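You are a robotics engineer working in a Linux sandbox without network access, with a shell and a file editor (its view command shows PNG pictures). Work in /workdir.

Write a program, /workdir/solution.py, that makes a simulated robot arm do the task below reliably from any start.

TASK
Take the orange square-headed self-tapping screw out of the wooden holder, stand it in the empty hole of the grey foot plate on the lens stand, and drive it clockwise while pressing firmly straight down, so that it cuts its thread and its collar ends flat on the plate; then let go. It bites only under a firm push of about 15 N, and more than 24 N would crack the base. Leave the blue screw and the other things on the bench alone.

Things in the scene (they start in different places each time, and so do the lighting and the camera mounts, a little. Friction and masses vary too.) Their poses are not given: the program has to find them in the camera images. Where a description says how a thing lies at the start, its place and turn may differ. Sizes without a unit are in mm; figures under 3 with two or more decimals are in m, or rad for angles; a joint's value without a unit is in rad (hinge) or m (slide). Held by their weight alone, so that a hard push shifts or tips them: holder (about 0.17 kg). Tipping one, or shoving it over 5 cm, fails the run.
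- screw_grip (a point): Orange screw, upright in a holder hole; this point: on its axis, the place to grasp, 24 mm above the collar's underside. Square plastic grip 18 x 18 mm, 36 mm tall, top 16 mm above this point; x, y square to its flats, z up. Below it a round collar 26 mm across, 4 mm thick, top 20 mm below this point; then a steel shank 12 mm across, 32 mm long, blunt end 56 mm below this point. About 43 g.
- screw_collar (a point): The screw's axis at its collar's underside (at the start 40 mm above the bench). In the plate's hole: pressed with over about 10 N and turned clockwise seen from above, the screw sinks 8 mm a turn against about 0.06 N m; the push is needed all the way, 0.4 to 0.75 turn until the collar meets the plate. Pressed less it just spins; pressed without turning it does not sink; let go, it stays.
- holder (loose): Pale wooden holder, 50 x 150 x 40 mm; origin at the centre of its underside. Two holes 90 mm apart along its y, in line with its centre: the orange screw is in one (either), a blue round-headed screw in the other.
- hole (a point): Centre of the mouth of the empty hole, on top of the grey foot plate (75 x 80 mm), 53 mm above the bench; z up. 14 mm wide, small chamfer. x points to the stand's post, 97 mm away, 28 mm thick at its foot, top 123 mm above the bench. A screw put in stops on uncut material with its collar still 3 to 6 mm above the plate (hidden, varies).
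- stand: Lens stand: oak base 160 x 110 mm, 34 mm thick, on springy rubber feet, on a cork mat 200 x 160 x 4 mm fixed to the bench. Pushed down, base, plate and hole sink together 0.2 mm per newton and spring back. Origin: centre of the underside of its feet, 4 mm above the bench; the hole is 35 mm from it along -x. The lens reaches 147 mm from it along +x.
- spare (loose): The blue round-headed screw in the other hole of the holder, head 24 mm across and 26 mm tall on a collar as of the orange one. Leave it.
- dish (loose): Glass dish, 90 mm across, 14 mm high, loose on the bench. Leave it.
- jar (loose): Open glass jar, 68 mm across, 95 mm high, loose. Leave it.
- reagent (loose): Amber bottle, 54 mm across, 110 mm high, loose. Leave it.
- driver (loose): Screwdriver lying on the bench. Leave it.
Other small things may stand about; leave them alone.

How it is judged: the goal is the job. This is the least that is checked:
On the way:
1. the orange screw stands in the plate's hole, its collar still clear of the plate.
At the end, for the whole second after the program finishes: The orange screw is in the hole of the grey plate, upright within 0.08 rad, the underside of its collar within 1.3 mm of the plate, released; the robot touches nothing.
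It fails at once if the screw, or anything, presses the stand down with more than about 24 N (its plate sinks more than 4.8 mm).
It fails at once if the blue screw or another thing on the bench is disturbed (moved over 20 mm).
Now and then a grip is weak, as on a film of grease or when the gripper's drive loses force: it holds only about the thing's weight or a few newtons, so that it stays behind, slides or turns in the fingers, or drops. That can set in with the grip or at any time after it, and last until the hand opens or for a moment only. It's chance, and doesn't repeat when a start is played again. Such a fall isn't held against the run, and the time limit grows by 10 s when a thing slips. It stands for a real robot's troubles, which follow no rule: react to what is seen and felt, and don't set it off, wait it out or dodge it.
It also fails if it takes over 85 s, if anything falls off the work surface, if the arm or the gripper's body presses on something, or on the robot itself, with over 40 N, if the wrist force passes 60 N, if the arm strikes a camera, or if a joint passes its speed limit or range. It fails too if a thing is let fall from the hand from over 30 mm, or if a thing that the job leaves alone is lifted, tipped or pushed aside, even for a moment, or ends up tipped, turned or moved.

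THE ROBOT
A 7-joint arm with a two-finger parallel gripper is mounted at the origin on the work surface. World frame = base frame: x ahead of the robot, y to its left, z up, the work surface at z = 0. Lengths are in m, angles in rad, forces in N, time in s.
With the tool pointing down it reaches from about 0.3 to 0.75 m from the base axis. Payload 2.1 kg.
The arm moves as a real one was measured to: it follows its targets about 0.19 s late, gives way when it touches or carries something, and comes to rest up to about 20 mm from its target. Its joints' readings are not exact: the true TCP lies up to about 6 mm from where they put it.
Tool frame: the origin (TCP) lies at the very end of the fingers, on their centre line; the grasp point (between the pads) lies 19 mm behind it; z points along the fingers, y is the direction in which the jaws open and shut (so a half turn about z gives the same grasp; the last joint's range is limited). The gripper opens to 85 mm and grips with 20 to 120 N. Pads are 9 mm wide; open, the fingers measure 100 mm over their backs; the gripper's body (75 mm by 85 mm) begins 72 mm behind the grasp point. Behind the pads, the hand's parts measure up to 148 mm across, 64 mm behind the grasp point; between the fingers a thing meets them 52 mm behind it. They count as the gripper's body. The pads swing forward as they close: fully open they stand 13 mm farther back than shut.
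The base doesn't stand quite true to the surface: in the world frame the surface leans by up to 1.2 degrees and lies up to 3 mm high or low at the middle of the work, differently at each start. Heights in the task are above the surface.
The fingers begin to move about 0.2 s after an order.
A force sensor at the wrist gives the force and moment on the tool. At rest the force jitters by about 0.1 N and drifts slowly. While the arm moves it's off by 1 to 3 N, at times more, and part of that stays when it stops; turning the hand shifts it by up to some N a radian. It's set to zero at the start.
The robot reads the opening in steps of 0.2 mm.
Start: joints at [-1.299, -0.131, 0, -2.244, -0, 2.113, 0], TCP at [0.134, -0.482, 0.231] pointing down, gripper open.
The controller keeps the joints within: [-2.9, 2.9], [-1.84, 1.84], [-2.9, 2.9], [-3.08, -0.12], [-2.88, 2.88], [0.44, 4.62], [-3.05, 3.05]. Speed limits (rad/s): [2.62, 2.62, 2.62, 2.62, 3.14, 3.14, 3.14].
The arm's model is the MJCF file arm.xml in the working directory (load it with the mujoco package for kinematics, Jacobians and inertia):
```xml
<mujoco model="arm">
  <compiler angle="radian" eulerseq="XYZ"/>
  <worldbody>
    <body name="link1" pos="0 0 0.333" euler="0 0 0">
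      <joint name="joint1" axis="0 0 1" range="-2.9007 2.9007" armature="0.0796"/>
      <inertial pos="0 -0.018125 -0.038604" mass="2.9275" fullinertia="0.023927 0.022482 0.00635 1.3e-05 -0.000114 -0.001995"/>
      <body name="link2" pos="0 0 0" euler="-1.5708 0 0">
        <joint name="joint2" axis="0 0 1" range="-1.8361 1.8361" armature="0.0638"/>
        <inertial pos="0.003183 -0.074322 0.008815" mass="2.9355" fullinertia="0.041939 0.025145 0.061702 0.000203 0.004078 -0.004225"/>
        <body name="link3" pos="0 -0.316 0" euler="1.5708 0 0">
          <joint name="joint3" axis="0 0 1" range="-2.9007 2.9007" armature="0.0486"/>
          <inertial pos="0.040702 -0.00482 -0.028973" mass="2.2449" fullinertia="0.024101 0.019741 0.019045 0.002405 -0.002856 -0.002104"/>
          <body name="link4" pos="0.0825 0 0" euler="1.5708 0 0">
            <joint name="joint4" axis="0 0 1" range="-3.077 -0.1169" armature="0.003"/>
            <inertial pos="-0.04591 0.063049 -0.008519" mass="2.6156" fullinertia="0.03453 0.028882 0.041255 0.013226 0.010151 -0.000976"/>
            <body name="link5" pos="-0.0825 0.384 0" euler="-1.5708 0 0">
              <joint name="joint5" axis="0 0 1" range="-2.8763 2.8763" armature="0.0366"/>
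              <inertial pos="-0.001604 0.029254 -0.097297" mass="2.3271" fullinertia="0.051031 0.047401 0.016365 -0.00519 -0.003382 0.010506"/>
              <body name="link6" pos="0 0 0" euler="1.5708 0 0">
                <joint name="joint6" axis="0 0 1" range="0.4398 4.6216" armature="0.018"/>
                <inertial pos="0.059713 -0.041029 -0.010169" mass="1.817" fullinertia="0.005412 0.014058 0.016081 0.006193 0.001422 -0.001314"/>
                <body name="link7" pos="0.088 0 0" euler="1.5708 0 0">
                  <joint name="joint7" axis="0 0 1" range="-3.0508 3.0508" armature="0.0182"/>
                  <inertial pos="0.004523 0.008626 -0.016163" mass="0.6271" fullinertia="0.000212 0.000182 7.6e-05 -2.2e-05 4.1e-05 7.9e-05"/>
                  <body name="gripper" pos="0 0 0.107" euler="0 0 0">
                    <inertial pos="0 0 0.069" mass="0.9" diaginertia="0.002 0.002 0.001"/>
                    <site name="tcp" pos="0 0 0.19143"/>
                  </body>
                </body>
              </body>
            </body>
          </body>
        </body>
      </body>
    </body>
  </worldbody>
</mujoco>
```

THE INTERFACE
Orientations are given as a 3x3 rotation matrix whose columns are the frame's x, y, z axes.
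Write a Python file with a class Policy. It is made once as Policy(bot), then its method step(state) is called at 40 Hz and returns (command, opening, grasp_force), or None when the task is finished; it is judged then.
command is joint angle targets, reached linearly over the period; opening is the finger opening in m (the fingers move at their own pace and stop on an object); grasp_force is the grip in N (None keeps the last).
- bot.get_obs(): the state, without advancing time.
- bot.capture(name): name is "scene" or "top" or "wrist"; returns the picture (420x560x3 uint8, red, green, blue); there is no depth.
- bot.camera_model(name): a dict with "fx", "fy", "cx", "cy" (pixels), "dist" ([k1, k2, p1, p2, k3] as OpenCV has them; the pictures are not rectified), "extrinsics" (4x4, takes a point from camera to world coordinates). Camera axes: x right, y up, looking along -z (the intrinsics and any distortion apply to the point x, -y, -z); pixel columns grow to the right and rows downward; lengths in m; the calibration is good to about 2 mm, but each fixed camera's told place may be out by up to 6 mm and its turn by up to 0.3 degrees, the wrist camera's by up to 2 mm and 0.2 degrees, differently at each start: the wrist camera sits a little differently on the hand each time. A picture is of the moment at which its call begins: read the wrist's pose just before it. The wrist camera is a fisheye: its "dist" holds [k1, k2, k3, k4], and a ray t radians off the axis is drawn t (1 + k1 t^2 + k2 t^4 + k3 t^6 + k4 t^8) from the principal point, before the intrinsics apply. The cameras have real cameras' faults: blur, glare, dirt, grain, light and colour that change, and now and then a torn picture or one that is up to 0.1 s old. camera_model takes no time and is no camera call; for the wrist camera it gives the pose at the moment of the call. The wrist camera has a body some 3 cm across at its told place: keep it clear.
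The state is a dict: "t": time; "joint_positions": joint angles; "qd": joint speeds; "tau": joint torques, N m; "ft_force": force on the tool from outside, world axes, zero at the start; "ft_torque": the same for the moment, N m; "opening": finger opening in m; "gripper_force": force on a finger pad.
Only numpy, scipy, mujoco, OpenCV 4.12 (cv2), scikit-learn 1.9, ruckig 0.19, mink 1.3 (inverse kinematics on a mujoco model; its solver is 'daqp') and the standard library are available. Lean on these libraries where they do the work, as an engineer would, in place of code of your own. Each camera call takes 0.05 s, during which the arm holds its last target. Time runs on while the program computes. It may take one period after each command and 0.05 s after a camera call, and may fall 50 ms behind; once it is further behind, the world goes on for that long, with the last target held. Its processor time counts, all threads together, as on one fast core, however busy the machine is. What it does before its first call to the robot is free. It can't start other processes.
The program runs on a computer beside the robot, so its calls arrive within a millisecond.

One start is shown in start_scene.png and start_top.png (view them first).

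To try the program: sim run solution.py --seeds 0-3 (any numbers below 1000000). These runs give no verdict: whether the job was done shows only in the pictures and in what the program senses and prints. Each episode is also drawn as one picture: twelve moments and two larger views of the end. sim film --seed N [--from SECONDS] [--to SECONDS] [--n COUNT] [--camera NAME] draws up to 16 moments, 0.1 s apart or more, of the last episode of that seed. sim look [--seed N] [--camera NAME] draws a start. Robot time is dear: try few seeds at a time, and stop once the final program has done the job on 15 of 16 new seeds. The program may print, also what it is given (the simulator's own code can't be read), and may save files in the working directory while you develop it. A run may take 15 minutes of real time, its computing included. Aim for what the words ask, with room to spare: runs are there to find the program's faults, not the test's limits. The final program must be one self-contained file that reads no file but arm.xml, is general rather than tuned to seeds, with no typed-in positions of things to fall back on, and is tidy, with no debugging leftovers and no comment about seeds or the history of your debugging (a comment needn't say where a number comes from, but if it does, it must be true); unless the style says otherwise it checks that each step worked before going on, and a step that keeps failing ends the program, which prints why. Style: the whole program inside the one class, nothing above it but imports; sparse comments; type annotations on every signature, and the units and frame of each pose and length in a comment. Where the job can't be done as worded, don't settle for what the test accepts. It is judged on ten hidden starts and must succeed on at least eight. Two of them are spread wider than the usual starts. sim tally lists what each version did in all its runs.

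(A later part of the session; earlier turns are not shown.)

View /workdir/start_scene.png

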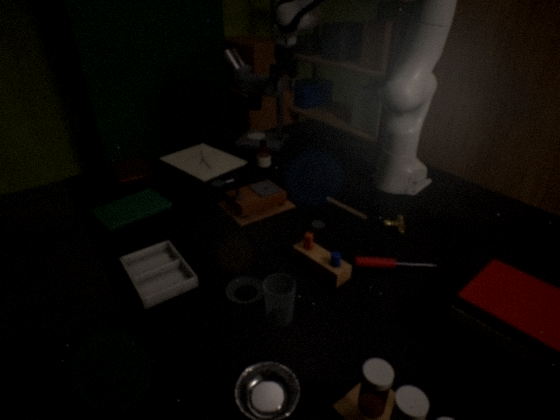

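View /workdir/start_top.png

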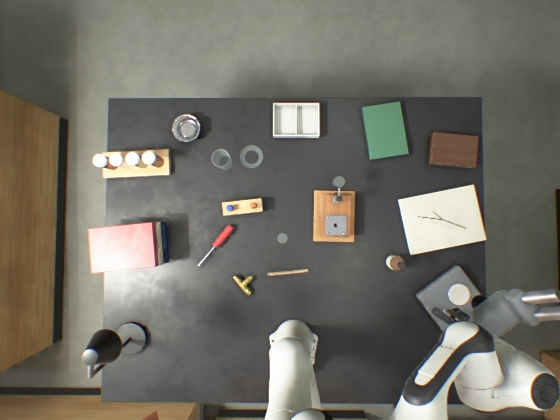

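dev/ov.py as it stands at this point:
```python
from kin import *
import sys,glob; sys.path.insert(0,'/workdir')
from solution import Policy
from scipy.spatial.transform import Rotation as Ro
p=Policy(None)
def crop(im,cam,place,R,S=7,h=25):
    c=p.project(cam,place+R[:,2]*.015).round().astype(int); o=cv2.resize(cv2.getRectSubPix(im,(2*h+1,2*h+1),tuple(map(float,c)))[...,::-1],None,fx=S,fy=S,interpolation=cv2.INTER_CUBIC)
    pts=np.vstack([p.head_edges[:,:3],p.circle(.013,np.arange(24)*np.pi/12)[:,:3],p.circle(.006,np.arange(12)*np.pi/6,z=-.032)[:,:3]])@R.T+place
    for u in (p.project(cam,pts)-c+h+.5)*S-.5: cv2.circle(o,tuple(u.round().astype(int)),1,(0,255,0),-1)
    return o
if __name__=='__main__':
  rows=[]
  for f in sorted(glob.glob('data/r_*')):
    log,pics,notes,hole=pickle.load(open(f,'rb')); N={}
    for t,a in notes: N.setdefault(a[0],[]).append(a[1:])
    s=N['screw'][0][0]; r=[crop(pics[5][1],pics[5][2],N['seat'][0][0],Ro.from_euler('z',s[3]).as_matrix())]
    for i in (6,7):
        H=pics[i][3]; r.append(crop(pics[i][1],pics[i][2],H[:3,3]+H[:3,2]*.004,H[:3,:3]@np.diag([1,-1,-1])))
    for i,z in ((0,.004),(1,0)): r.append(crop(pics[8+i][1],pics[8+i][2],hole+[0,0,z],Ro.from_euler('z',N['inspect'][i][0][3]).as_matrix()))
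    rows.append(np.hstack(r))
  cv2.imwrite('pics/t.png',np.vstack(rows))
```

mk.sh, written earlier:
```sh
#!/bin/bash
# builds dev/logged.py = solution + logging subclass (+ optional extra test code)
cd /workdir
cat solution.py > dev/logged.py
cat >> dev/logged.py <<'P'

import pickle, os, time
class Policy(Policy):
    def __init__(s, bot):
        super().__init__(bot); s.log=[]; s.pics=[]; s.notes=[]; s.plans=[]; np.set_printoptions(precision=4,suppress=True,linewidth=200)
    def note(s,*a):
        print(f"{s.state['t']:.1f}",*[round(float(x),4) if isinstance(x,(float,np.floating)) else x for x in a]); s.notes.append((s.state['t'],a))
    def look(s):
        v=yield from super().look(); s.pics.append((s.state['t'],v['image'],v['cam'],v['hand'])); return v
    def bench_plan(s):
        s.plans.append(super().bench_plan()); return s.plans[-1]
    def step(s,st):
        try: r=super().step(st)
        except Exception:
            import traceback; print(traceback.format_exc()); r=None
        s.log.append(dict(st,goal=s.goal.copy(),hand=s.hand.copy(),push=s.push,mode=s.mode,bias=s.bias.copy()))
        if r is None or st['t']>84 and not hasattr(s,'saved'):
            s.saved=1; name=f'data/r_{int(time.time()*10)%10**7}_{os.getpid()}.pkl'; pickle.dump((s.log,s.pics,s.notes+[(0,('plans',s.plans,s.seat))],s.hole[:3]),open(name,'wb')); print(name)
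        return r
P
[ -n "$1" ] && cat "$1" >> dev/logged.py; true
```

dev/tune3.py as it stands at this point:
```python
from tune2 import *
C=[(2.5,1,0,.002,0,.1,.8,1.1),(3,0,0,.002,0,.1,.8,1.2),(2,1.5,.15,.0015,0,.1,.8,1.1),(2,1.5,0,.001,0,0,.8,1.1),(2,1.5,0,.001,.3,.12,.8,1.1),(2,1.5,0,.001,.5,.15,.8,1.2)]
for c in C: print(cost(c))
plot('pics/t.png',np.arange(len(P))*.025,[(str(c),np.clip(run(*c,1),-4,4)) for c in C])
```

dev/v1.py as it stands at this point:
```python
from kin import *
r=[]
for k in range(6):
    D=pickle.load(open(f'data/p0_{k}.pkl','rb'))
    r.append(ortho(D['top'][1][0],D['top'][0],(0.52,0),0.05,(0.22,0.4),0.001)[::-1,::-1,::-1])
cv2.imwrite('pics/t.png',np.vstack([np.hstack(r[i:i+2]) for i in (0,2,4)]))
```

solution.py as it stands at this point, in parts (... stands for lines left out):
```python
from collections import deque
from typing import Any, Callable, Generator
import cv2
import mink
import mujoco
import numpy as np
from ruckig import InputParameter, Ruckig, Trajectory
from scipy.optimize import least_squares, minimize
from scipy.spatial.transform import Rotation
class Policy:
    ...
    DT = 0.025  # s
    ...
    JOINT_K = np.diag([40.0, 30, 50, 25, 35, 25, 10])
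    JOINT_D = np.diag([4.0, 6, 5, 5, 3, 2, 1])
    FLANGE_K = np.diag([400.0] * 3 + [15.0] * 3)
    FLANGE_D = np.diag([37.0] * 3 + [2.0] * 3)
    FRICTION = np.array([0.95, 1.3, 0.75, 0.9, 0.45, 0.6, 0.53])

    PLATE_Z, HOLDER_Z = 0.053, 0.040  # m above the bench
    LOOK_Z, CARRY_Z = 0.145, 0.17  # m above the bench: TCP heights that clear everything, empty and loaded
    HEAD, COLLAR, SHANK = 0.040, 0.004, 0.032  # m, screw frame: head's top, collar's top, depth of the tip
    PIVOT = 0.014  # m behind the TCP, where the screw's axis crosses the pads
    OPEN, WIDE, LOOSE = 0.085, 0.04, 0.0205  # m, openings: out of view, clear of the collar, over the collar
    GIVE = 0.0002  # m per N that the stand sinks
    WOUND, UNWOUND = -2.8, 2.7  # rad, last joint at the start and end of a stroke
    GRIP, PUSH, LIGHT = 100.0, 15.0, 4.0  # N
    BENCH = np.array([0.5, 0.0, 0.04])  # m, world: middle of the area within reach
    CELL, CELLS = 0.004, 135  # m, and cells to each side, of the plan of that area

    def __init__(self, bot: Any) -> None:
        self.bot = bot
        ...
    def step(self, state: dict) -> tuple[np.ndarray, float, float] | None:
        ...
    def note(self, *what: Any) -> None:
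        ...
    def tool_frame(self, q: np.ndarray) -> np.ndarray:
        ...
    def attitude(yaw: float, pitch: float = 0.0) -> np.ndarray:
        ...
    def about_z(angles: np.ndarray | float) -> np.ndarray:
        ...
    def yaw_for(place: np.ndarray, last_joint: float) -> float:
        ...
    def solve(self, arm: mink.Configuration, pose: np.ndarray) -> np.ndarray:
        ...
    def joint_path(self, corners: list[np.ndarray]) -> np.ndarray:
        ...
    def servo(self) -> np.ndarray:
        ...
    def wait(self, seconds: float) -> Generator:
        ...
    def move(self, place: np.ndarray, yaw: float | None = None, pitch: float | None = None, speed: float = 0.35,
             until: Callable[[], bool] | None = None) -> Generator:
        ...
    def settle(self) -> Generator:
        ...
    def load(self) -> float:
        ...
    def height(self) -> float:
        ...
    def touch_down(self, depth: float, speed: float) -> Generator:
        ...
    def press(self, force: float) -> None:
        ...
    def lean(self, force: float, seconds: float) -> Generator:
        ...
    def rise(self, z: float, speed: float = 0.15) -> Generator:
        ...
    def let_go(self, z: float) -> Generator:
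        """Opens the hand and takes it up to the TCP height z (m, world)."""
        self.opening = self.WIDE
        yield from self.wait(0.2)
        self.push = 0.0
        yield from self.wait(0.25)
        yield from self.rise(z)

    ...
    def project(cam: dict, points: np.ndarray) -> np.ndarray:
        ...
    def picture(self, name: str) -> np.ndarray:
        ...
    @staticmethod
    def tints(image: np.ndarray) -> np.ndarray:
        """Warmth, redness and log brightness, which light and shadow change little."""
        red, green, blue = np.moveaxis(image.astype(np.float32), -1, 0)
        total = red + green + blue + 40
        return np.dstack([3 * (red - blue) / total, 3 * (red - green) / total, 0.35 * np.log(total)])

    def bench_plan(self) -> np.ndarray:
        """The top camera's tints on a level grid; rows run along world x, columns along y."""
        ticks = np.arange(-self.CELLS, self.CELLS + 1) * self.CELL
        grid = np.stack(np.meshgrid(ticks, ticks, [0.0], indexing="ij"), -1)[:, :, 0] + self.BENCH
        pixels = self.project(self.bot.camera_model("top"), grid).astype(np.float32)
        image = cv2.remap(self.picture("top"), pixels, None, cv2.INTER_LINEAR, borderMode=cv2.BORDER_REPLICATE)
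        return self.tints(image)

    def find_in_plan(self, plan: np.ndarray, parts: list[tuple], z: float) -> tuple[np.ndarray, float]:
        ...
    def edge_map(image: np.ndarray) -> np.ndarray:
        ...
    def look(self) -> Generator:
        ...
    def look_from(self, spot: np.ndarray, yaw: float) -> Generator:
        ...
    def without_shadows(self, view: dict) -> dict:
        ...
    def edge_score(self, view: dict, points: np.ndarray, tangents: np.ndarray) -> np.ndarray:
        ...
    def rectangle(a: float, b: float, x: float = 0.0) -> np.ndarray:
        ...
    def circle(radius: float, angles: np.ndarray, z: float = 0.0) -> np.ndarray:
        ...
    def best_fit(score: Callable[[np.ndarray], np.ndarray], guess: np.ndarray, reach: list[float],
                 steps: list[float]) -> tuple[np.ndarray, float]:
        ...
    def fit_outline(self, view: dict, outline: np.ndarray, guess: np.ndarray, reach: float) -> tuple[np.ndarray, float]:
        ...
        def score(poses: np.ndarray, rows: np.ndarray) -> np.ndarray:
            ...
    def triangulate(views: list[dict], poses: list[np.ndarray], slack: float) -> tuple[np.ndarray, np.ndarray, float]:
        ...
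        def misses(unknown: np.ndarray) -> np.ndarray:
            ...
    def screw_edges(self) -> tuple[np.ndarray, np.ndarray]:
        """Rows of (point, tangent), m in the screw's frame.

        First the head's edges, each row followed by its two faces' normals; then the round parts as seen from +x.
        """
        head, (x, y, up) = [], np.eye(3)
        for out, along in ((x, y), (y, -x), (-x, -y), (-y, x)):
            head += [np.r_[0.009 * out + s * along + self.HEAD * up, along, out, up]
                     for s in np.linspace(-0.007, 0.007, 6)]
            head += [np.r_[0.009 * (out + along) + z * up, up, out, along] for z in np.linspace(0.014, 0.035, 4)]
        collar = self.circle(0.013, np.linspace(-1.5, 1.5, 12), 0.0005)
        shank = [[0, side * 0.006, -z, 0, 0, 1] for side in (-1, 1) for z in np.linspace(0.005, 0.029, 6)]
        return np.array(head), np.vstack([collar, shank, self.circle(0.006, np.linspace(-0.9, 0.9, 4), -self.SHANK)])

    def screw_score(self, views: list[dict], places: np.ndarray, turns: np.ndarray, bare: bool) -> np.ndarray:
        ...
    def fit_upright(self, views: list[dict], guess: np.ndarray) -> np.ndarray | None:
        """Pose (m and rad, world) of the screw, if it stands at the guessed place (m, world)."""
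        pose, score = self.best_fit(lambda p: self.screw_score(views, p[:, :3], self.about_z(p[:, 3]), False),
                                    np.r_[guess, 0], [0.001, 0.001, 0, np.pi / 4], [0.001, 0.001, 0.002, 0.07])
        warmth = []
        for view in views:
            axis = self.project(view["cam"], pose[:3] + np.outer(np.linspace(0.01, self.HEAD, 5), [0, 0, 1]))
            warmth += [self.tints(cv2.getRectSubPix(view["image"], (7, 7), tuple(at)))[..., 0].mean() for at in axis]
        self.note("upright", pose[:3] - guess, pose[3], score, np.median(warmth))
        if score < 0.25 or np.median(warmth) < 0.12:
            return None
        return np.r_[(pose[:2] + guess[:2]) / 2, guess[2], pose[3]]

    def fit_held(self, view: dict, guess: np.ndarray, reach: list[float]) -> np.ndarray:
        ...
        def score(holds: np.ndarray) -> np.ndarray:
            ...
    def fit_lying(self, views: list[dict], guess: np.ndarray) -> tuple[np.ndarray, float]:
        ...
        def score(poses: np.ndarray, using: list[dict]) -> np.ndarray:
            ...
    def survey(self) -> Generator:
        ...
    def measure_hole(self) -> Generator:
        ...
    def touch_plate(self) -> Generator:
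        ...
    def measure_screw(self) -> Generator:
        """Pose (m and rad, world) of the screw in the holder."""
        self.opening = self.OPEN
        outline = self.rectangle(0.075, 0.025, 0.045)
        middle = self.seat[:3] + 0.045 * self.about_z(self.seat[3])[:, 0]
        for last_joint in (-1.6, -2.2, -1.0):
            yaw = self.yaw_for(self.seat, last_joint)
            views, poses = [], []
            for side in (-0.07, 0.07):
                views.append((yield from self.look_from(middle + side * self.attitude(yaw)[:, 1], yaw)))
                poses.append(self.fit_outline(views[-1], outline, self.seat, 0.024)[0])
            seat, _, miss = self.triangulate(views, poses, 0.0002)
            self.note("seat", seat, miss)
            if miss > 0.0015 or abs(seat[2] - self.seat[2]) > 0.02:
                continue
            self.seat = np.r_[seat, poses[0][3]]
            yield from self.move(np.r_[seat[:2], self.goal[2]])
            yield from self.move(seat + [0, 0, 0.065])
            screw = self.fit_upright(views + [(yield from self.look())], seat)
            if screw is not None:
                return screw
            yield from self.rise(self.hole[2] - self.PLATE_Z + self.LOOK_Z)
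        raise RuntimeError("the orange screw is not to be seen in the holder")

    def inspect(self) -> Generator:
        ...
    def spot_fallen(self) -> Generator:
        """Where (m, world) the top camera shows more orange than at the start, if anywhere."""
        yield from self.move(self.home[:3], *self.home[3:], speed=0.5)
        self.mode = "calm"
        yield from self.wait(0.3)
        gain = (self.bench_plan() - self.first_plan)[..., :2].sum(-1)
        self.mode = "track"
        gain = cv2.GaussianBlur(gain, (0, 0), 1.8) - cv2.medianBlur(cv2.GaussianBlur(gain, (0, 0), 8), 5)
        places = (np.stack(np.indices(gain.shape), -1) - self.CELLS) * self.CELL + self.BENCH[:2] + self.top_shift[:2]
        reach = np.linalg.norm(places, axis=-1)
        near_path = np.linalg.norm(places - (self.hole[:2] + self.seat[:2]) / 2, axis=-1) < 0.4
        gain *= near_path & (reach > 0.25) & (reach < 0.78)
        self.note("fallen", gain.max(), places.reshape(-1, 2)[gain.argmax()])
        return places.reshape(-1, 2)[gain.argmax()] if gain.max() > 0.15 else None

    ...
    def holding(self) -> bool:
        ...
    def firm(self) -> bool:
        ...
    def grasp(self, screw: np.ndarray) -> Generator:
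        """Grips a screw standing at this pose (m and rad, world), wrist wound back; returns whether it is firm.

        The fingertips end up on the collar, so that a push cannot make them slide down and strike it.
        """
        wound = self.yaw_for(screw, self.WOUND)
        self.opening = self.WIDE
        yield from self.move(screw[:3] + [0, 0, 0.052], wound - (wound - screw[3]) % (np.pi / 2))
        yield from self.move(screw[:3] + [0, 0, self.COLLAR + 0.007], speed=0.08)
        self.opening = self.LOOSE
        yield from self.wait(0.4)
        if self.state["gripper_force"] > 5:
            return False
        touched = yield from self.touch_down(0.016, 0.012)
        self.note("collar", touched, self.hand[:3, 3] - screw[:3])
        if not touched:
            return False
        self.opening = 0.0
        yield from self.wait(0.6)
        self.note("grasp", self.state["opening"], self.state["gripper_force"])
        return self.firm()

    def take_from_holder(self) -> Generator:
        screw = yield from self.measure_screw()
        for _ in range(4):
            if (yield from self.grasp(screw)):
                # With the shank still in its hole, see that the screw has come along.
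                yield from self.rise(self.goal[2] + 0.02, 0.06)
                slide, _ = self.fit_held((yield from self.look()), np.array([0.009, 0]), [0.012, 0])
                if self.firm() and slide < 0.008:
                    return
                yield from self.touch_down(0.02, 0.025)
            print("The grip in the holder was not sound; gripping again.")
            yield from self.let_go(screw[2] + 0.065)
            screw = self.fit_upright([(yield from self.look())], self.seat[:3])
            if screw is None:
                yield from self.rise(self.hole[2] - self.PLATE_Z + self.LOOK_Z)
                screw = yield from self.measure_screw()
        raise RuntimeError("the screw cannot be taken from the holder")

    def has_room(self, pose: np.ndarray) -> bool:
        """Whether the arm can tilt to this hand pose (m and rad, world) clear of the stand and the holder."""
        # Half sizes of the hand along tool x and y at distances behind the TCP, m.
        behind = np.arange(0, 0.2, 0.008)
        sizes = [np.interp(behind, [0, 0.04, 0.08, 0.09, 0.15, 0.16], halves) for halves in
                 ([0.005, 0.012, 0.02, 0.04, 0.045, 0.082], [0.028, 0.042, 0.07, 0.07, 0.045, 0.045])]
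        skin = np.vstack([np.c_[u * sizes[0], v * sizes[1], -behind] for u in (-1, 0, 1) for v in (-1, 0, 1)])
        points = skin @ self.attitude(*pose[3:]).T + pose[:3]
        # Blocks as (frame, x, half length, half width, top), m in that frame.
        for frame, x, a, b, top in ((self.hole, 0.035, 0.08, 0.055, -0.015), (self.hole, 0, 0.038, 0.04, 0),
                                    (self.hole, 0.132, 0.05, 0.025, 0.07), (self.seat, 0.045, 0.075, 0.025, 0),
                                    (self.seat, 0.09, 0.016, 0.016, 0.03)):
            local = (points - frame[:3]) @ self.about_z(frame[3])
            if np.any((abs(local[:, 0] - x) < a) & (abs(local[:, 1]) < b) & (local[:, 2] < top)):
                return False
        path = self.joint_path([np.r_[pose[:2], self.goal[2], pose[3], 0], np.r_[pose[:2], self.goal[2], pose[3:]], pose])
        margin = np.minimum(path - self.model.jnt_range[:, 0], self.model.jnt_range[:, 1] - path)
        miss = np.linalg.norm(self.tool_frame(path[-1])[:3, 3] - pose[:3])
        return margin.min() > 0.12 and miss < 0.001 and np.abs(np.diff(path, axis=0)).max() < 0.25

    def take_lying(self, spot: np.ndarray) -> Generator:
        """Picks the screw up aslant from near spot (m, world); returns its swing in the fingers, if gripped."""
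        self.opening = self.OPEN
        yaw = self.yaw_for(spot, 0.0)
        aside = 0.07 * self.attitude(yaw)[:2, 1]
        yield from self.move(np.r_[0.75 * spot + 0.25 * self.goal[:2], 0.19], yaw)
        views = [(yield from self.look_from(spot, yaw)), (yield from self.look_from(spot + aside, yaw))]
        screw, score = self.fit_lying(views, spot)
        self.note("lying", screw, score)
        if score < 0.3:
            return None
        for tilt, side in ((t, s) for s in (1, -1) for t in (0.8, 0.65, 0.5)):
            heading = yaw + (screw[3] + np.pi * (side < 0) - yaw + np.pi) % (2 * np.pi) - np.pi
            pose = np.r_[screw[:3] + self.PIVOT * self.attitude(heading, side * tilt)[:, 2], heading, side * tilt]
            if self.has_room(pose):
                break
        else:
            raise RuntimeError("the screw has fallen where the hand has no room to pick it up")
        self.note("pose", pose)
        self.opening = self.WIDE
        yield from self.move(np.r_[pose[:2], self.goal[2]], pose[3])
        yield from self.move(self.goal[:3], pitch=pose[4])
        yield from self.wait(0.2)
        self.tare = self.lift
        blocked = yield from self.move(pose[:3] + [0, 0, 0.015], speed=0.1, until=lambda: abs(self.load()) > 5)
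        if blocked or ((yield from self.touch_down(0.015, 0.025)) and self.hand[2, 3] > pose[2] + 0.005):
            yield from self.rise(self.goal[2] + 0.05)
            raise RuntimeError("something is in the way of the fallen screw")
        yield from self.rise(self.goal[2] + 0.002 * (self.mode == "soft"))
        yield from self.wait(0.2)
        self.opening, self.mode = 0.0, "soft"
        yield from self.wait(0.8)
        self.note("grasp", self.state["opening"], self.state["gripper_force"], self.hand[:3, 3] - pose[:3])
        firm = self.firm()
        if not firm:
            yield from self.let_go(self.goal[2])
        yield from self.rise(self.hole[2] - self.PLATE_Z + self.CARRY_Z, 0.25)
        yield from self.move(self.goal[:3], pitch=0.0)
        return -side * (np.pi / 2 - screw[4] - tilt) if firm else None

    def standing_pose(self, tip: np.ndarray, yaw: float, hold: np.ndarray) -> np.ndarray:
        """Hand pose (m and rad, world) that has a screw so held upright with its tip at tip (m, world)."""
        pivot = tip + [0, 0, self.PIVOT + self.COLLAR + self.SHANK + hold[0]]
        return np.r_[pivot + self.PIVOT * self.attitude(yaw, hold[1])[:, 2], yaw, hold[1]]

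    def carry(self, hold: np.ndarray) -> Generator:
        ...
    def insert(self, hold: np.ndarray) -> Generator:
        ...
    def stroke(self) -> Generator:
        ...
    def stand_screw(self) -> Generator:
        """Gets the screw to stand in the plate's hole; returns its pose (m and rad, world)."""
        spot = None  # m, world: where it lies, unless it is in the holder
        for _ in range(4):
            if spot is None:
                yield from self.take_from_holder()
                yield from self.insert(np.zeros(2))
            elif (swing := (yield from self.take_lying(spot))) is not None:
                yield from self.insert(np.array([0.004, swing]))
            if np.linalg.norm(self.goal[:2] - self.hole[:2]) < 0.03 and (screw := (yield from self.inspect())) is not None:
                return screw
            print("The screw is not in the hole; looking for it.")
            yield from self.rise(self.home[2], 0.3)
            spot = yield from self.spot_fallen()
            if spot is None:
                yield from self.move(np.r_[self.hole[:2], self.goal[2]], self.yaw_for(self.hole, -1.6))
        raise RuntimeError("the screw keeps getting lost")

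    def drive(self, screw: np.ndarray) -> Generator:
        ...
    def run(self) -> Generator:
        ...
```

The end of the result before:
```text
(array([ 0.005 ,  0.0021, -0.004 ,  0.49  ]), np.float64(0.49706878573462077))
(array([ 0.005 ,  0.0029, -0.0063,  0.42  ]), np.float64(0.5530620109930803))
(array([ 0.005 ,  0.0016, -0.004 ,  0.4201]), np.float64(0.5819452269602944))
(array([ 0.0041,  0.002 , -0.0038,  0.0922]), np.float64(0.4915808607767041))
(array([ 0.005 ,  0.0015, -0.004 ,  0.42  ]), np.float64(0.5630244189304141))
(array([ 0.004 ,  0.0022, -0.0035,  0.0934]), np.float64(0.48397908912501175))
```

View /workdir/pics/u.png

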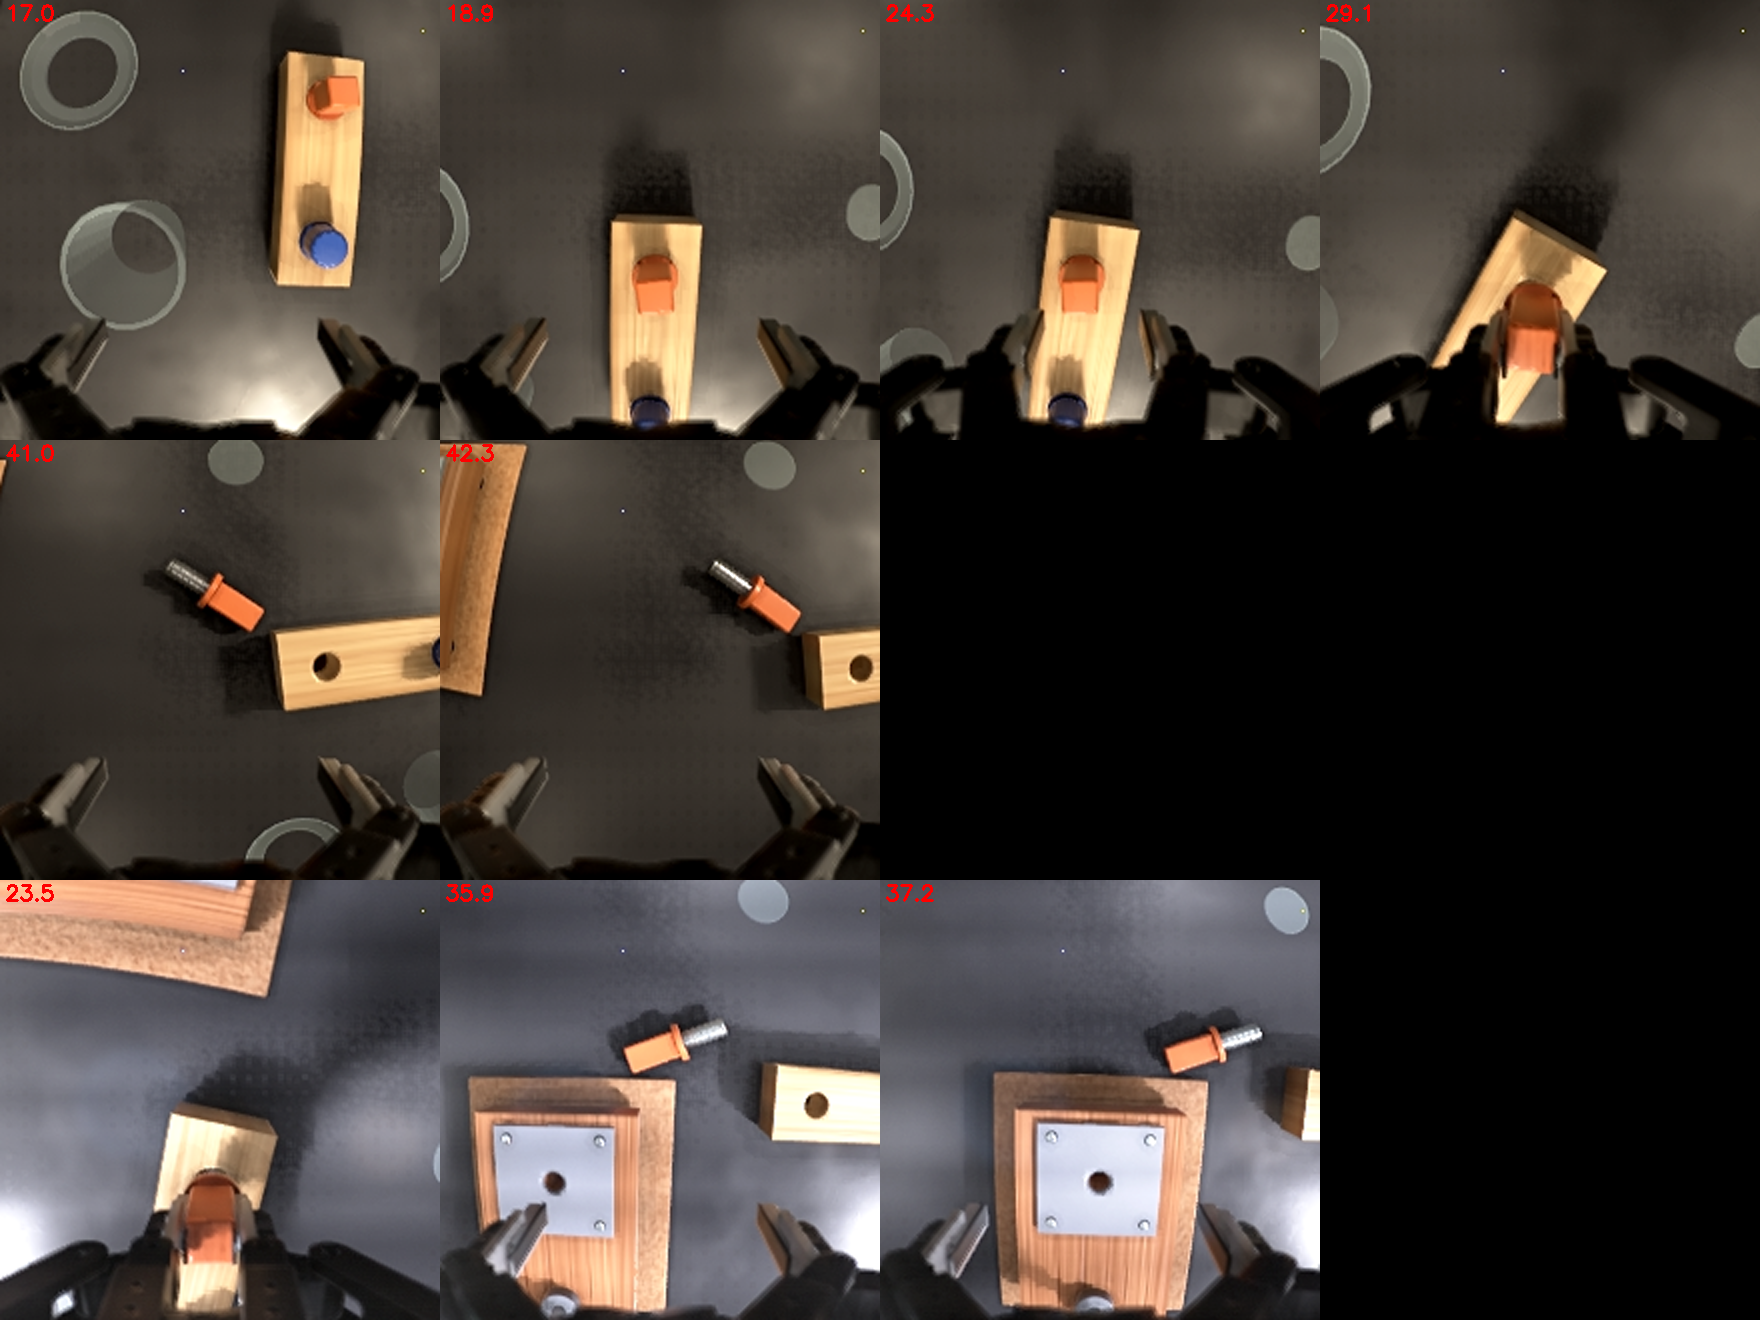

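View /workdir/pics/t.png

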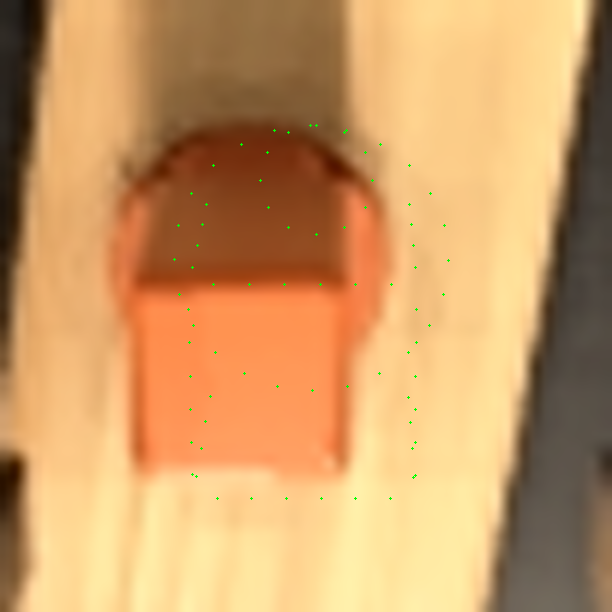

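```bash
cd /workdir; python - <<'E'
s=open('solution.py').read()
def rep(a,b):
    global s
    assert a in s,a
    s=s.replace(a,b)
def between(a,b,new):
    global s
    i=s.index(a); j=s.index(b,i) if b else len(s); s=s[:i]+new+s[j:]
between('''        """Opens the hand and takes''',"    # Vision",'''        """Opens the hand, first a little so as not to drag the screw, and rises to the TCP height z (m, world)."""
        self.opening, self.push = max(self.LOOSE, self.state["opening"] + 0.004 * self.holding_hard()), 0.0
        yield from self.wait(0.25)
        yield from self.rise(self.goal[2] + 0.003)
        self.opening = self.WIDE
        yield from self.wait(0.2)
        yield from self.rise(z)

'''.replace('self.state["opening"] + 0.004 * self.holding_hard()','self.state["opening"] + 0.00005 * self.state["gripper_force"]'))
between("    def take_from_holder","    def has_room",'''    def take_from_holder(self) -> Generator:
        for _ in range(4):
            screw = yield from self.measure_screw()
            if (yield from self.grasp(screw)):
                # With the shank still in its hole, see that the screw has come along.
                yield from self.rise(self.goal[2] + 0.02, 0.06)
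                slide, _ = self.fit_held((yield from self.look()), np.array([0.009, 0]), [0.012, 0])
                if self.firm() and slide < 0.008:
                    return
                yield from self.touch_down(0.02, 0.025)
            print("The grip in the holder was not sound; trying again.")
            yield from self.let_go(self.hole[2] - self.PLATE_Z + self.LOOK_Z)
        raise RuntimeError("the screw cannot be taken from the holder")

''')
between("    def take_lying","    def standing_pose",'''    def reach_for(self, screw: np.ndarray, tilts: tuple[float, ...]) -> np.ndarray | None:
        """First hand pose (m and rad, world) at one of these tilts with room to grip a screw lying as fit_lying says."""
        ahead = self.yaw_for(screw, 0.0)
        for side in (1, -1):
            yaw = ahead + (screw[3] + np.pi * (side < 0) - ahead + np.pi) % (2 * np.pi) - np.pi
            for tilt in tilts:
                depth = self.PIVOT if tilt else 0.009  # m past the screw's axis, short of the bench
                pose = np.r_[screw[:3] + depth * self.attitude(yaw, side * tilt)[:, 2], yaw, side * tilt]
                if self.has_room(pose):
                    return pose
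        return None

    def pinch(self, pose: np.ndarray) -> Generator:
        """Comes down to this hand pose (m and rad, world), grips and lifts; returns whether the grip was firm."""
        self.opening = self.WIDE
        yield from self.move(np.r_[pose[:2], self.goal[2]], pose[3])
        yield from self.move(self.goal[:3], pitch=pose[4])
        yield from self.wait(0.2)
        self.tare = self.lift
        blocked = yield from self.move(pose[:3] + [0, 0, 0.015], speed=0.12, until=lambda: self.load() > 5)
        if blocked or ((yield from self.touch_down(0.015, 0.025)) and self.hand[2, 3] > pose[2] + 0.005):
            yield from self.rise(self.goal[2] + 0.05)
            raise RuntimeError("something is in the way of the fallen screw")
        yield from self.rise(self.goal[2] + 0.002 * (self.mode == "soft"))
        self.opening, self.mode = 0.0, "soft"
        yield from self.wait(0.8)
        self.note("grasp", self.state["opening"], self.state["gripper_force"], self.hand[:3, 3] - pose[:3])
        firm = self.firm()
        if not firm:
            yield from self.let_go(self.goal[2])
        yield from self.rise(self.hole[2] - self.PLATE_Z + self.CARRY_Z, 0.3)
        yield from self.move(self.goal[:3], pitch=0.0)
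        return firm

    def lay_clear(self, turn: float) -> Generator:
        """Lays the screw, held level with its head at this angle to tool x, on bare bench; returns where (m, world)."""
        smooth = cv2.GaussianBlur(self.first_plan, (0, 0), 1.0)
        busy = cv2.morphologyEx(smooth, cv2.MORPH_GRADIENT, np.ones((3, 3))).sum(-1) > 0.2
        room = cv2.distanceTransform(np.uint8(~busy), cv2.DIST_L2, 5) * self.CELL
        places = self.plan_places()
        away = np.linalg.norm(places - (self.hole[:2] + self.seat[:2]) / 2, axis=-1)
        merit = np.where((away < 0.2) & (abs(np.linalg.norm(places, axis=-1) - 0.46) < 0.08), room - 0.1 * away, -1)
        best = np.unravel_index(merit.argmax(), merit.shape)
        self.note("clear", places[best], room[best])
        place = np.r_[places[best], (self.hole[2] - self.PLATE_Z + self.seat[2] - self.HOLDER_Z) / 2 + 0.013]
        for heading in self.yaw_for(place, 0.0) + np.array([0, 0.6, -0.6, 1.3, -1.3, 2.0, -2.0]):
            yaw = heading - turn * (1 if heading > self.yaw_for(place, 0.0) else -1)
            last_joint = self.yaw_for(place, 0.0) - yaw
            if room[best] > 0.045 and abs(last_joint) < 2.8 and self.has_room(np.r_[place, heading, 0.65]):
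                # The collar, not the head's middle, goes to the middle of the bare patch.
                place[:2] += 0.018 * self.about_z(heading)[:2, 0]
                yield from self.move(np.r_[place[:2], self.goal[2]], yaw)
                yield from self.move(place + [0, 0, 0.006], speed=0.25)
                yield from self.touch_down(0.025, 0.025)
                yield from self.let_go(self.hole[2] - self.PLATE_Z + self.LOOK_Z)
                return place[:2]
        raise RuntimeError("there is no bare patch of bench to lay the screw on")

    def take_lying(self, spot: np.ndarray) -> Generator:
        """Picks the screw up aslant from near spot (m, world); returns its swing in the fingers, if gripped."""
        yield from self.move(np.r_[0.75 * spot + 0.25 * self.goal[:2], 0.19], self.yaw_for(spot, 0.0), speed=0.5)
        for _ in range(3):
            self.opening = self.OPEN
            yaw = self.yaw_for(spot, 0.0)
            aside = 0.07 * self.attitude(yaw)[:2, 1]
            views = [(yield from self.look_from(spot, yaw)), (yield from self.look_from(spot + aside, yaw))]
            screw, score = self.fit_lying(views, spot)
            self.note("lying", screw, score)
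            if score < 0.3:
                break
            pose = self.reach_for(screw, (0.8, 0.65, 0.5))
            if pose is None and (pose := self.reach_for(screw, (0.0,))) is None:
                raise RuntimeError("the screw has fallen where the hand has no room to pick it up")
            self.note("pose", pose)
            if not (yield from self.pinch(pose)):
                spot = screw[:2]
            elif pose[4]:
                return pose[4] - np.sign(pose[4]) * (np.pi / 2 - screw[4])
            else:
                spot = yield from self.lay_clear(np.pi * (np.cos(pose[3] - screw[3]) < 0))
        return None

''')
rep('''        places = (np.stack(np.indices(gain.shape), -1) - self.CELLS) * self.CELL + self.BENCH[:2] + self.top_shift[:2]
''','''        places = self.plan_places()
''')
rep('''    def bench_plan(self)''','''    def plan_places(self) -> np.ndarray:
        """(x, y), m in the world, of each cell of the bench's plan, as the arm finds it."""
        cells = np.stack(np.indices([2 * self.CELLS + 1] * 2), -1) - self.CELLS
        return cells * self.CELL + self.BENCH[:2] + self.top_shift[:2]

    def bench_plan(self)''')
rep('''        gain = cv2.GaussianBlur(gain, (0, 0), 1.8) - cv2.medianBlur(cv2.GaussianBlur(gain, (0, 0), 8), 5)''','''        gain = cv2.GaussianBlur(gain, (0, 0), 1.8) - cv2.GaussianBlur(gain, (0, 0), 8)''')
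open('solution.py','w').write(s)
E
cat > dev/t5.py <<'E'
from ov import *
E={0:[],1:[],2:[]}; ims=[]
for f in sorted(glob.glob('data/r_*')+glob.glob('old/r_*')):
    log,pics,notes,hole=pickle.load(open(f,'rb'))
    for t,im,cam,H in pics:
        if np.linalg.norm(H[:2,3]-hole[:2])<.004 and abs(H[2,3]-hole[2]-.06)<.003 and t<60:
            v=dict(image=im,cam=cam,hand=H,edges=p.edge_map(im)); w=p.without_shadows(v); y=np.arctan2(H[1,0],H[0,0])
            for k,V in enumerate(([v],[w],[v,w])):
                r,s=p.best_fit(lambda x:p.screw_score(V,x[:,:3],p.about_z(x[:,3]),False),np.r_[hole+[0,0,.003],0],[.001,.001,0,.78],[.001,.001,.002,.07])
                E[k].append(((r[3]-y+np.pi/4)%(np.pi/2)-np.pi/4,s))
    if notes[-1][1][0]=='plans':
        P=notes[-1][1][1]; sm=cv2.GaussianBlur(P[0],(0,0),1.); busy=cv2.morphologyEx(sm,cv2.MORPH_GRADIENT,np.ones((3,3))).sum(-1)>.2
        g=(P[1]-P[0])[...,:2].sum(-1); g=cv2.GaussianBlur(g,(0,0),1.8)-cv2.GaussianBlur(g,(0,0),8)
        ims.append(np.vstack([busy*255,np.clip(g/.3*255,0,255)]).astype(np.uint8))
for k in E: e=np.array(E[k]); print(k,len(e),'rms',e[:,0].std(),'max',np.sort(abs(e[:,0]))[-4:],'score min',e[:,1].min())
cv2.imwrite('pics/t.png',np.hstack(ims))
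E
python dev/t5.py
```

View /workdir/pics/t.png

```text
0 26 rms 0.12375361214577577 max [0.1558 0.1859 0.1992 0.4079] score min 0.42939643414722567
1 26 rms 0.13497007539990097 max [0.2017 0.2053 0.2088 0.2321] score min 0.5677278274767681
2 26 rms 0.12477978534914325 max [0.1984 0.2041 0.2041 0.307 ] score min 0.517572023939733
```

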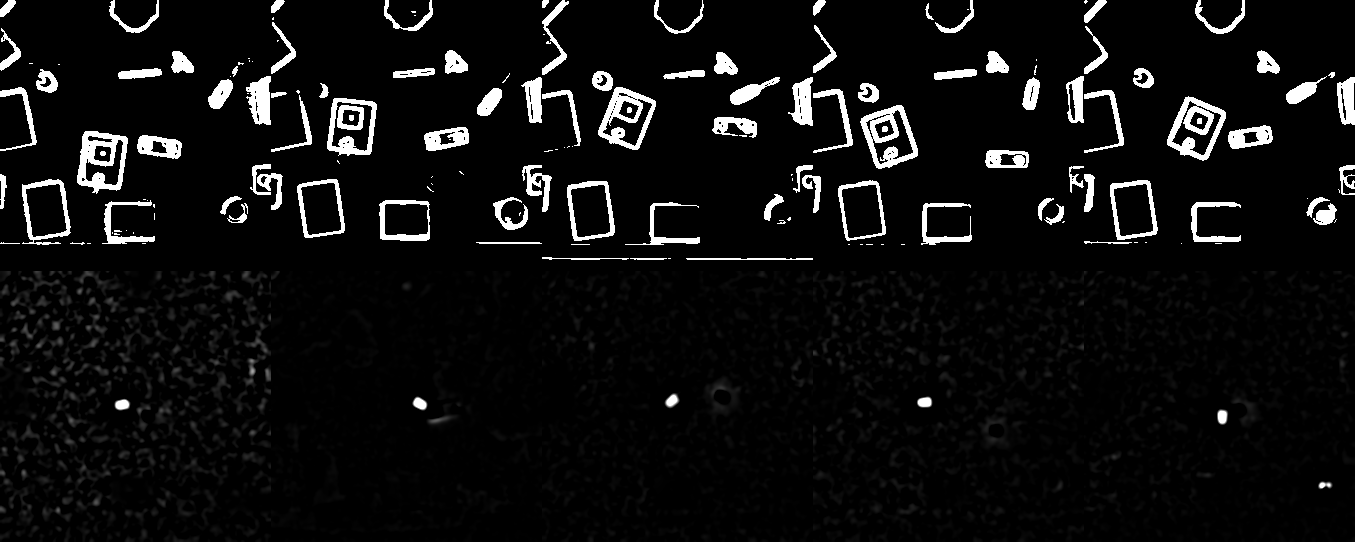

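```bash
cd /workdir; cat > dev/t5.py <<'E'
from ov import *
S=[]; ims=[]
for f in sorted(glob.glob('data/r_*')+glob.glob('old/r_*')):
    log,pics,notes,hole=pickle.load(open(f,'rb')); first=1
    for t,im,cam,H in pics:
        if np.linalg.norm(H[:2,3]-hole[:2])<.004 and abs(H[2,3]-hole[2]-.06)<.003 and t<58:
            v=dict(image=im,cam=cam,hand=H,edges=p.edge_map(im)); S.append((first,v,p.without_shadows(v),hole,np.arctan2(H[1,0],H[0,0]))); first=0
for k in range(6):
    D=pickle.load(open(f'data/p0_{k}.pkl','rb'))
    class B:
        capture=lambda s,n:D[n][1][0]
        camera_model=lambda s,n:D[n][0]
    p.bot=B(); P=p.bench_plan(); sm=cv2.GaussianBlur(P,(0,0),1.); G=cv2.morphologyEx(sm,cv2.MORPH_GRADIENT,np.ones((3,3)))
    ims.append(np.vstack([(G[...,2]>th)*255 for th in (.025,.035)]).astype(np.uint8))
cv2.imwrite('pics/t.png',np.hstack(ims))
H0=p.head_edges.copy()
for half in (9,8.6,8.3,8):
  p.head_edges=H0.copy(); p.head_edges[:,:2]*=half/9
  for k in range(3):
    e=[]
    for first,v,w,hole,y in S:
        V=([v],[w],[v,w])[k]
        r,s=p.best_fit(lambda x:p.screw_score(V,x[:,:3],p.about_z(x[:,3]),False),np.r_[hole+[0,0,.003],0],[.002,.002,0,.78],[.001,.001,.002,.07])
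        e.append((first,(r[3]-y+np.pi/4)%(np.pi/2)-np.pi/4,s))
    e=np.array(e); a=e[e[:,0]==1,1]; b=e[e[:,0]==0,1]; print(half,k,'first',np.array([a.mean(),a.std(),abs(a).max()]),'later',np.array([b.mean(),b.std(),abs(b).max()]),e[:,2].mean().round(3))
E
python dev/t5.py
```

View /workdir/pics/t.png

```text
9 0 first [0.0231 0.0743 0.1178] later [-0.0043  0.1206  0.2642] 0.605
9 1 first [-0.0472  0.098   0.1893] later [0.0151 0.1518 0.2319] 0.646
9 2 first [-0.0213  0.1045  0.1892] later [-0.0105  0.1417  0.2597] 0.617
8.6 0 first [0.0127 0.0604 0.1264] later [-0.0124  0.1328  0.3342] 0.612
8.6 1 first [-0.0108  0.095   0.1741] later [0.0269 0.1485 0.2291] 0.638
8.6 2 first [-0.0117  0.0686  0.1734] later [-0.0206  0.1301  0.2899] 0.616
8.3 0 first [0.0096 0.0574 0.0963] later [-0.0031  0.1388  0.3723] 0.614
8.3 1 first [0.0125 0.0826 0.1713] later [0.0158 0.1584 0.2943] 0.627
8.3 2 first [0.0172 0.0639 0.1194] later [-0.0118  0.1299  0.3393] 0.612
8 0 first [0.0156 0.0591 0.0923] later [0.0093 0.1356 0.3721] 0.609
8 1 first [0.0366 0.1076 0.1978] later [-0.0093  0.1477  0.2716] 0.612
8 2 first [0.0363 0.0749 0.1479] later [0.0204 0.1334 0.3458] 0.602
```

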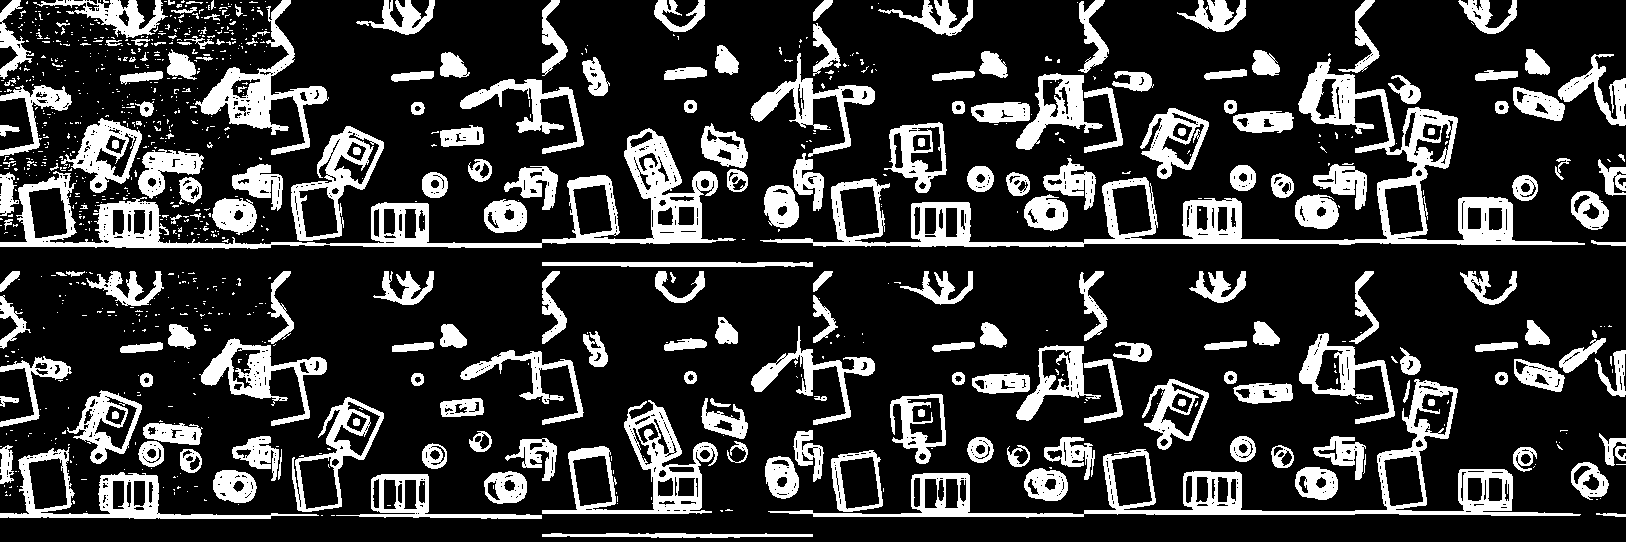

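```bash
cd /workdir; python - <<'E'
s=open('solution.py').read()
def rep(a,b):
    global s
    assert a in s,a
    s=s.replace(a,b)
def between(a,b,new):
    global s
    i=s.index(a); j=s.index(b,i) if b else len(s); s=s[:i]+new+s[j:]
rep('''        head, (x, y, up) = [], np.eye(3)
''','''        head, (x, y, up) = [], np.eye(3)
        half = 0.0084  # m: the head's edges show a little inside its flats
''')
rep("np.r_[0.009 * out + s","np.r_[half * out + s"); rep("np.r_[0.009 * (out + along)","np.r_[half * (out + along)")
rep("np.r_[guess, 0], [0.001, 0.001, 0, np.pi / 4]","np.r_[guess, 0], [0.002, 0.002, 0, np.pi / 4]")
rep('''        busy = cv2.morphologyEx(smooth, cv2.MORPH_GRADIENT, np.ones((3, 3))).sum(-1) > 0.2
''','''        change = cv2.morphologyEx(smooth, cv2.MORPH_GRADIENT, np.ones((3, 3)))
        busy = (change.sum(-1) > 0.2) | (change[..., 2] > 0.04)
''')
rep("room[best] > 0.045","room[best] > 0.038")
rep("WOUND, UNWOUND = -2.8, 2.7","WOUND, UNWOUND = -2.65, 2.7")
between("        wound = self.yaw_for(screw, self.WOUND)","        touched = yield from self.touch_down(0.016",'''        wound = self.yaw_for(screw, self.WOUND)
        yaw = wound - (wound - screw[3]) % (np.pi / 2)
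        self.opening = self.WIDE
        yield from self.move(screw[:3] + [0, 0, 0.052], yaw)
        for nudge in (0.0, -0.27, 0.27):
            yield from self.move(screw[:3] + [0, 0, self.COLLAR + 0.007], yaw + nudge, speed=0.1)
            self.opening = self.LOOSE
            yield from self.wait(0.45)
            # Pads that touch already are not square to the flats.
            if self.state["gripper_force"] < 5:
                break
            self.note("nudge", self.state["gripper_force"])
            self.opening = self.WIDE
            yield from self.wait(0.35)
        else:
            return False
''')
rep('''                return screw
            yield from self.rise(self.hole[2] - self.PLATE_Z + self.LOOK_Z)
''','''                return screw
            self.seat += np.r_[0.09 * self.about_z(self.seat[3])[:, 0], np.pi]  # try the other hole
            yield from self.rise(self.hole[2] - self.PLATE_Z + self.LOOK_Z)
''')
rep('''            yield from self.move(np.r_[seat[:2], self.goal[2]])
            yield from self.move(seat + [0, 0, 0.065])
''','''            yield from self.move(seat + [0, 0, 0.085])
''')
rep("            self.seat = np.r_[seat, poses[0][3]]\n","            self.seat = np.r_[seat, poses[0][3]]\n")
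open('solution.py','w').write(s)
E
cat > dev/t6.py <<'E'
from ov import *
p.note=print
for f in ('old/r_2144861_5933.pkl','old/r_2144872_5932.pkl'):
    log,pics,notes,hole=pickle.load(open(f,'rb')); V=[dict(image=im,cam=cam,hand=H,edges=p.edge_map(im)) for t,im,cam,H in pics]
    seat=[a for t,a in notes if a[0]=='seat'][0][1]; y=[a for t,a in notes if a[0]=='holder'][0][1][3]
    p.fit_upright(V[3:6],seat); p.fit_upright(V[-1:],hole+[0,0,.003]); print('neg'); p.fit_upright(V[3:6],seat+.09*p.about_z(y)[:,0]); p.fit_upright(V[2:3],hole+[0,0,.003]);p.fit_upright(V[1:2],hole+[0,0,.003])
E
python dev/t6.py; dev/mk.sh dev/drop.py; mv data/r_* old; sim run dev/logged.py --seeds 16-17
```

```text
upright [-0.0005 -0.0015 -0.0004] -0.5518167271495705 0.4446735853329326 0.18611024
upright [ 0.0004 -0.0023 -0.0039] -0.13218975307109118 0.5946214490000042 0.3951948
neg
upright [ 0.0005 -0.0009 -0.004 ] 0.48406245460639885 0.43449543558901854 -0.3006115
upright [ 0.004  -0.0024 -0.0039] 0.6298763331957162 0.16493481223325004 0.0
upright [ 0.0033 -0.0032 -0.0036] 0.016872920290320385 0.25231045955281955 0.10803767
upright [-0.0008  0.0005 -0.0006] -0.2589325410155457 0.5342054410354473 0.93933326
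upright [ 0.002  -0.0003 -0.0002] 0.007728157146449045 0.5896529846863346 0.955326
neg
upright [-0.0003  0.0004 -0.0039] -0.05367766537911888 0.460491647878774 -0.94096637
upright [ 0.0013 -0.0023 -0.004 ] -0.09740896681834921 0.19681985304414043 -0.19448294
upright [ 0.0039 -0.0015 -0.0004] -0.2094179636113235 0.25092199778877067 -0.0017589132
seed 16: ran (74.82 s, 2.32 s of it while the program computed)
  peaks (forces smoothed over 0.04 s; joint_speed as a share of its limit): {'wrist_N': 15.74, 'joint_speed': 0.65}
  printed:
    0.0 survey [ 0.5726 -0.1306  0.053  -0.1309] 0.8695 [0.5389 0.0504 0.04   1.4399] 0.8692
    8.8 hole [ 0.5776 -0.1291  0.0589] [-0.0016 -0.0006  0.    ] 0.0002 [0.7708 0.7747 0.7539]
    13.0 datum 0.0006
    17.2 seat [0.5473 0.0535 0.0476] 0.0004
    18.7 upright [-0.0002  0.0004 -0.0016] 0.0224 0.5395 0.7354
    21.8 collar True [0.0007 0.0001 0.0011]
    22.4 grasp 0.0152 99.1282
    23.2 held [-0.0011  0.    ]
    27.3 dropped [0.47   0.0045]
    The screw is not in the hole; looking for it.
    32.1 fallen 0.8762 [ 0.4891 -0.0505]
    36.7 lying [ 0.4989 -0.0586  0.0183 -1.0258  0.0393 -0.0774] 0.6488
    36.7 pose [ 0.4954 -0.0529  0.006  -1.0258  0.5   ]
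    44.6 grasp 0.0134 100.9649 [ 0.0003 -0.0006  0.0011]
    50.6 held [ 0.0049 -1.0102]
    50.6 mouth [ 0.0033  0.0005 -0.0009]
    53.1 touch [ 0.0001  0.     -0.0004]
    55.5 leant [-0.0009 -0.0001 -0.0214]
    60.9 upright [-0.0012  0.0024  0.0003] 0.0432 0.6045 0.5066
    63.9 collar True [ 0.0006 -0.0003  0.0037]
    64.5 grasp 0.0152 98.077
    70.0 stroke [ 0.0031 -0.0001] 1.2195 99.681
    73.2 upright [ 0.0013  0.0009 -0.0028] -0.0929 0.6211 0.8222
    Done: the collar is felt 0.1 mm above the plate.
    data/r_2158827_28898.pkl
seed 17: ran (75.34 s, 2.62 s of it while the program computed)
  peaks (forces smoothed over 0.04 s; joint_speed as a share of its limit): {'wrist_N': 15.9, 'joint_speed': 0.65}
  printed:
    0.0 survey [ 0.4281 -0.2165  0.053  -0.1309] 0.8677 [0.5167 0.1182 0.04   1.7017] 0.8903
    8.3 hole [ 0.4374 -0.2325  0.0521] [ 0.0007 -0.0004  0.    ] 0.0002 [0.7683 0.7781 0.7714]
    12.5 datum 0.0
    17.2 seat [0.5311 0.1086 0.0471] 0.0004
    18.6 upright [-0.0002 -0.0007  0.    ] 0.3038 0.54 1.1394
    21.8 collar True [0.0007 0.0001 0.0017]
    22.4 grasp 0.0152 100.6244
    23.2 held [-0.0007  0.    ]
    26.5 dropped [ 0.47   -0.0198]
    The screw is not in the hole; looking for it.
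    31.3 fallen 0.8428 [0.5013 0.048 ]
    36.0 lying [0.5009 0.0548 0.0168 1.3199 0.0946 0.0046] 0.6509
    36.0 pose [0.4993 0.0483 0.0046 1.3199 0.5   ]
    43.4 grasp 0.0134 99.982 [ 0.0017 -0.0002  0.0019]
    50.5 held [ 0.0034 -1.0678]
    50.5 mouth [ 0.0037  0.0009 -0.0012]
    54.2 touch [-0.0007  0.0018 -0.0255]
    59.6 upright [-0.0024 -0.0007 -0.004 ] 0.0563 0.5325 1.2748
    62.8 collar True [ 0.0002 -0.0001  0.0047]
    63.4 grasp 0.0152 100.4255
    70.5 stroke [0.0043 0.0009] 2.3568 101.9316
    73.6 upright [ 0.0003 -0.0007 -0.0003] 0.1126 0.5707 1.1568
    Done: the collar is felt 0.6 mm above the plate.
    data/r_2158826_28899.pkl
seed 16 drawn, picture: /workdir/pics/film_29_16.png
seed 17 drawn, picture: /workdir/pics/film_29_17.png
2 run
```

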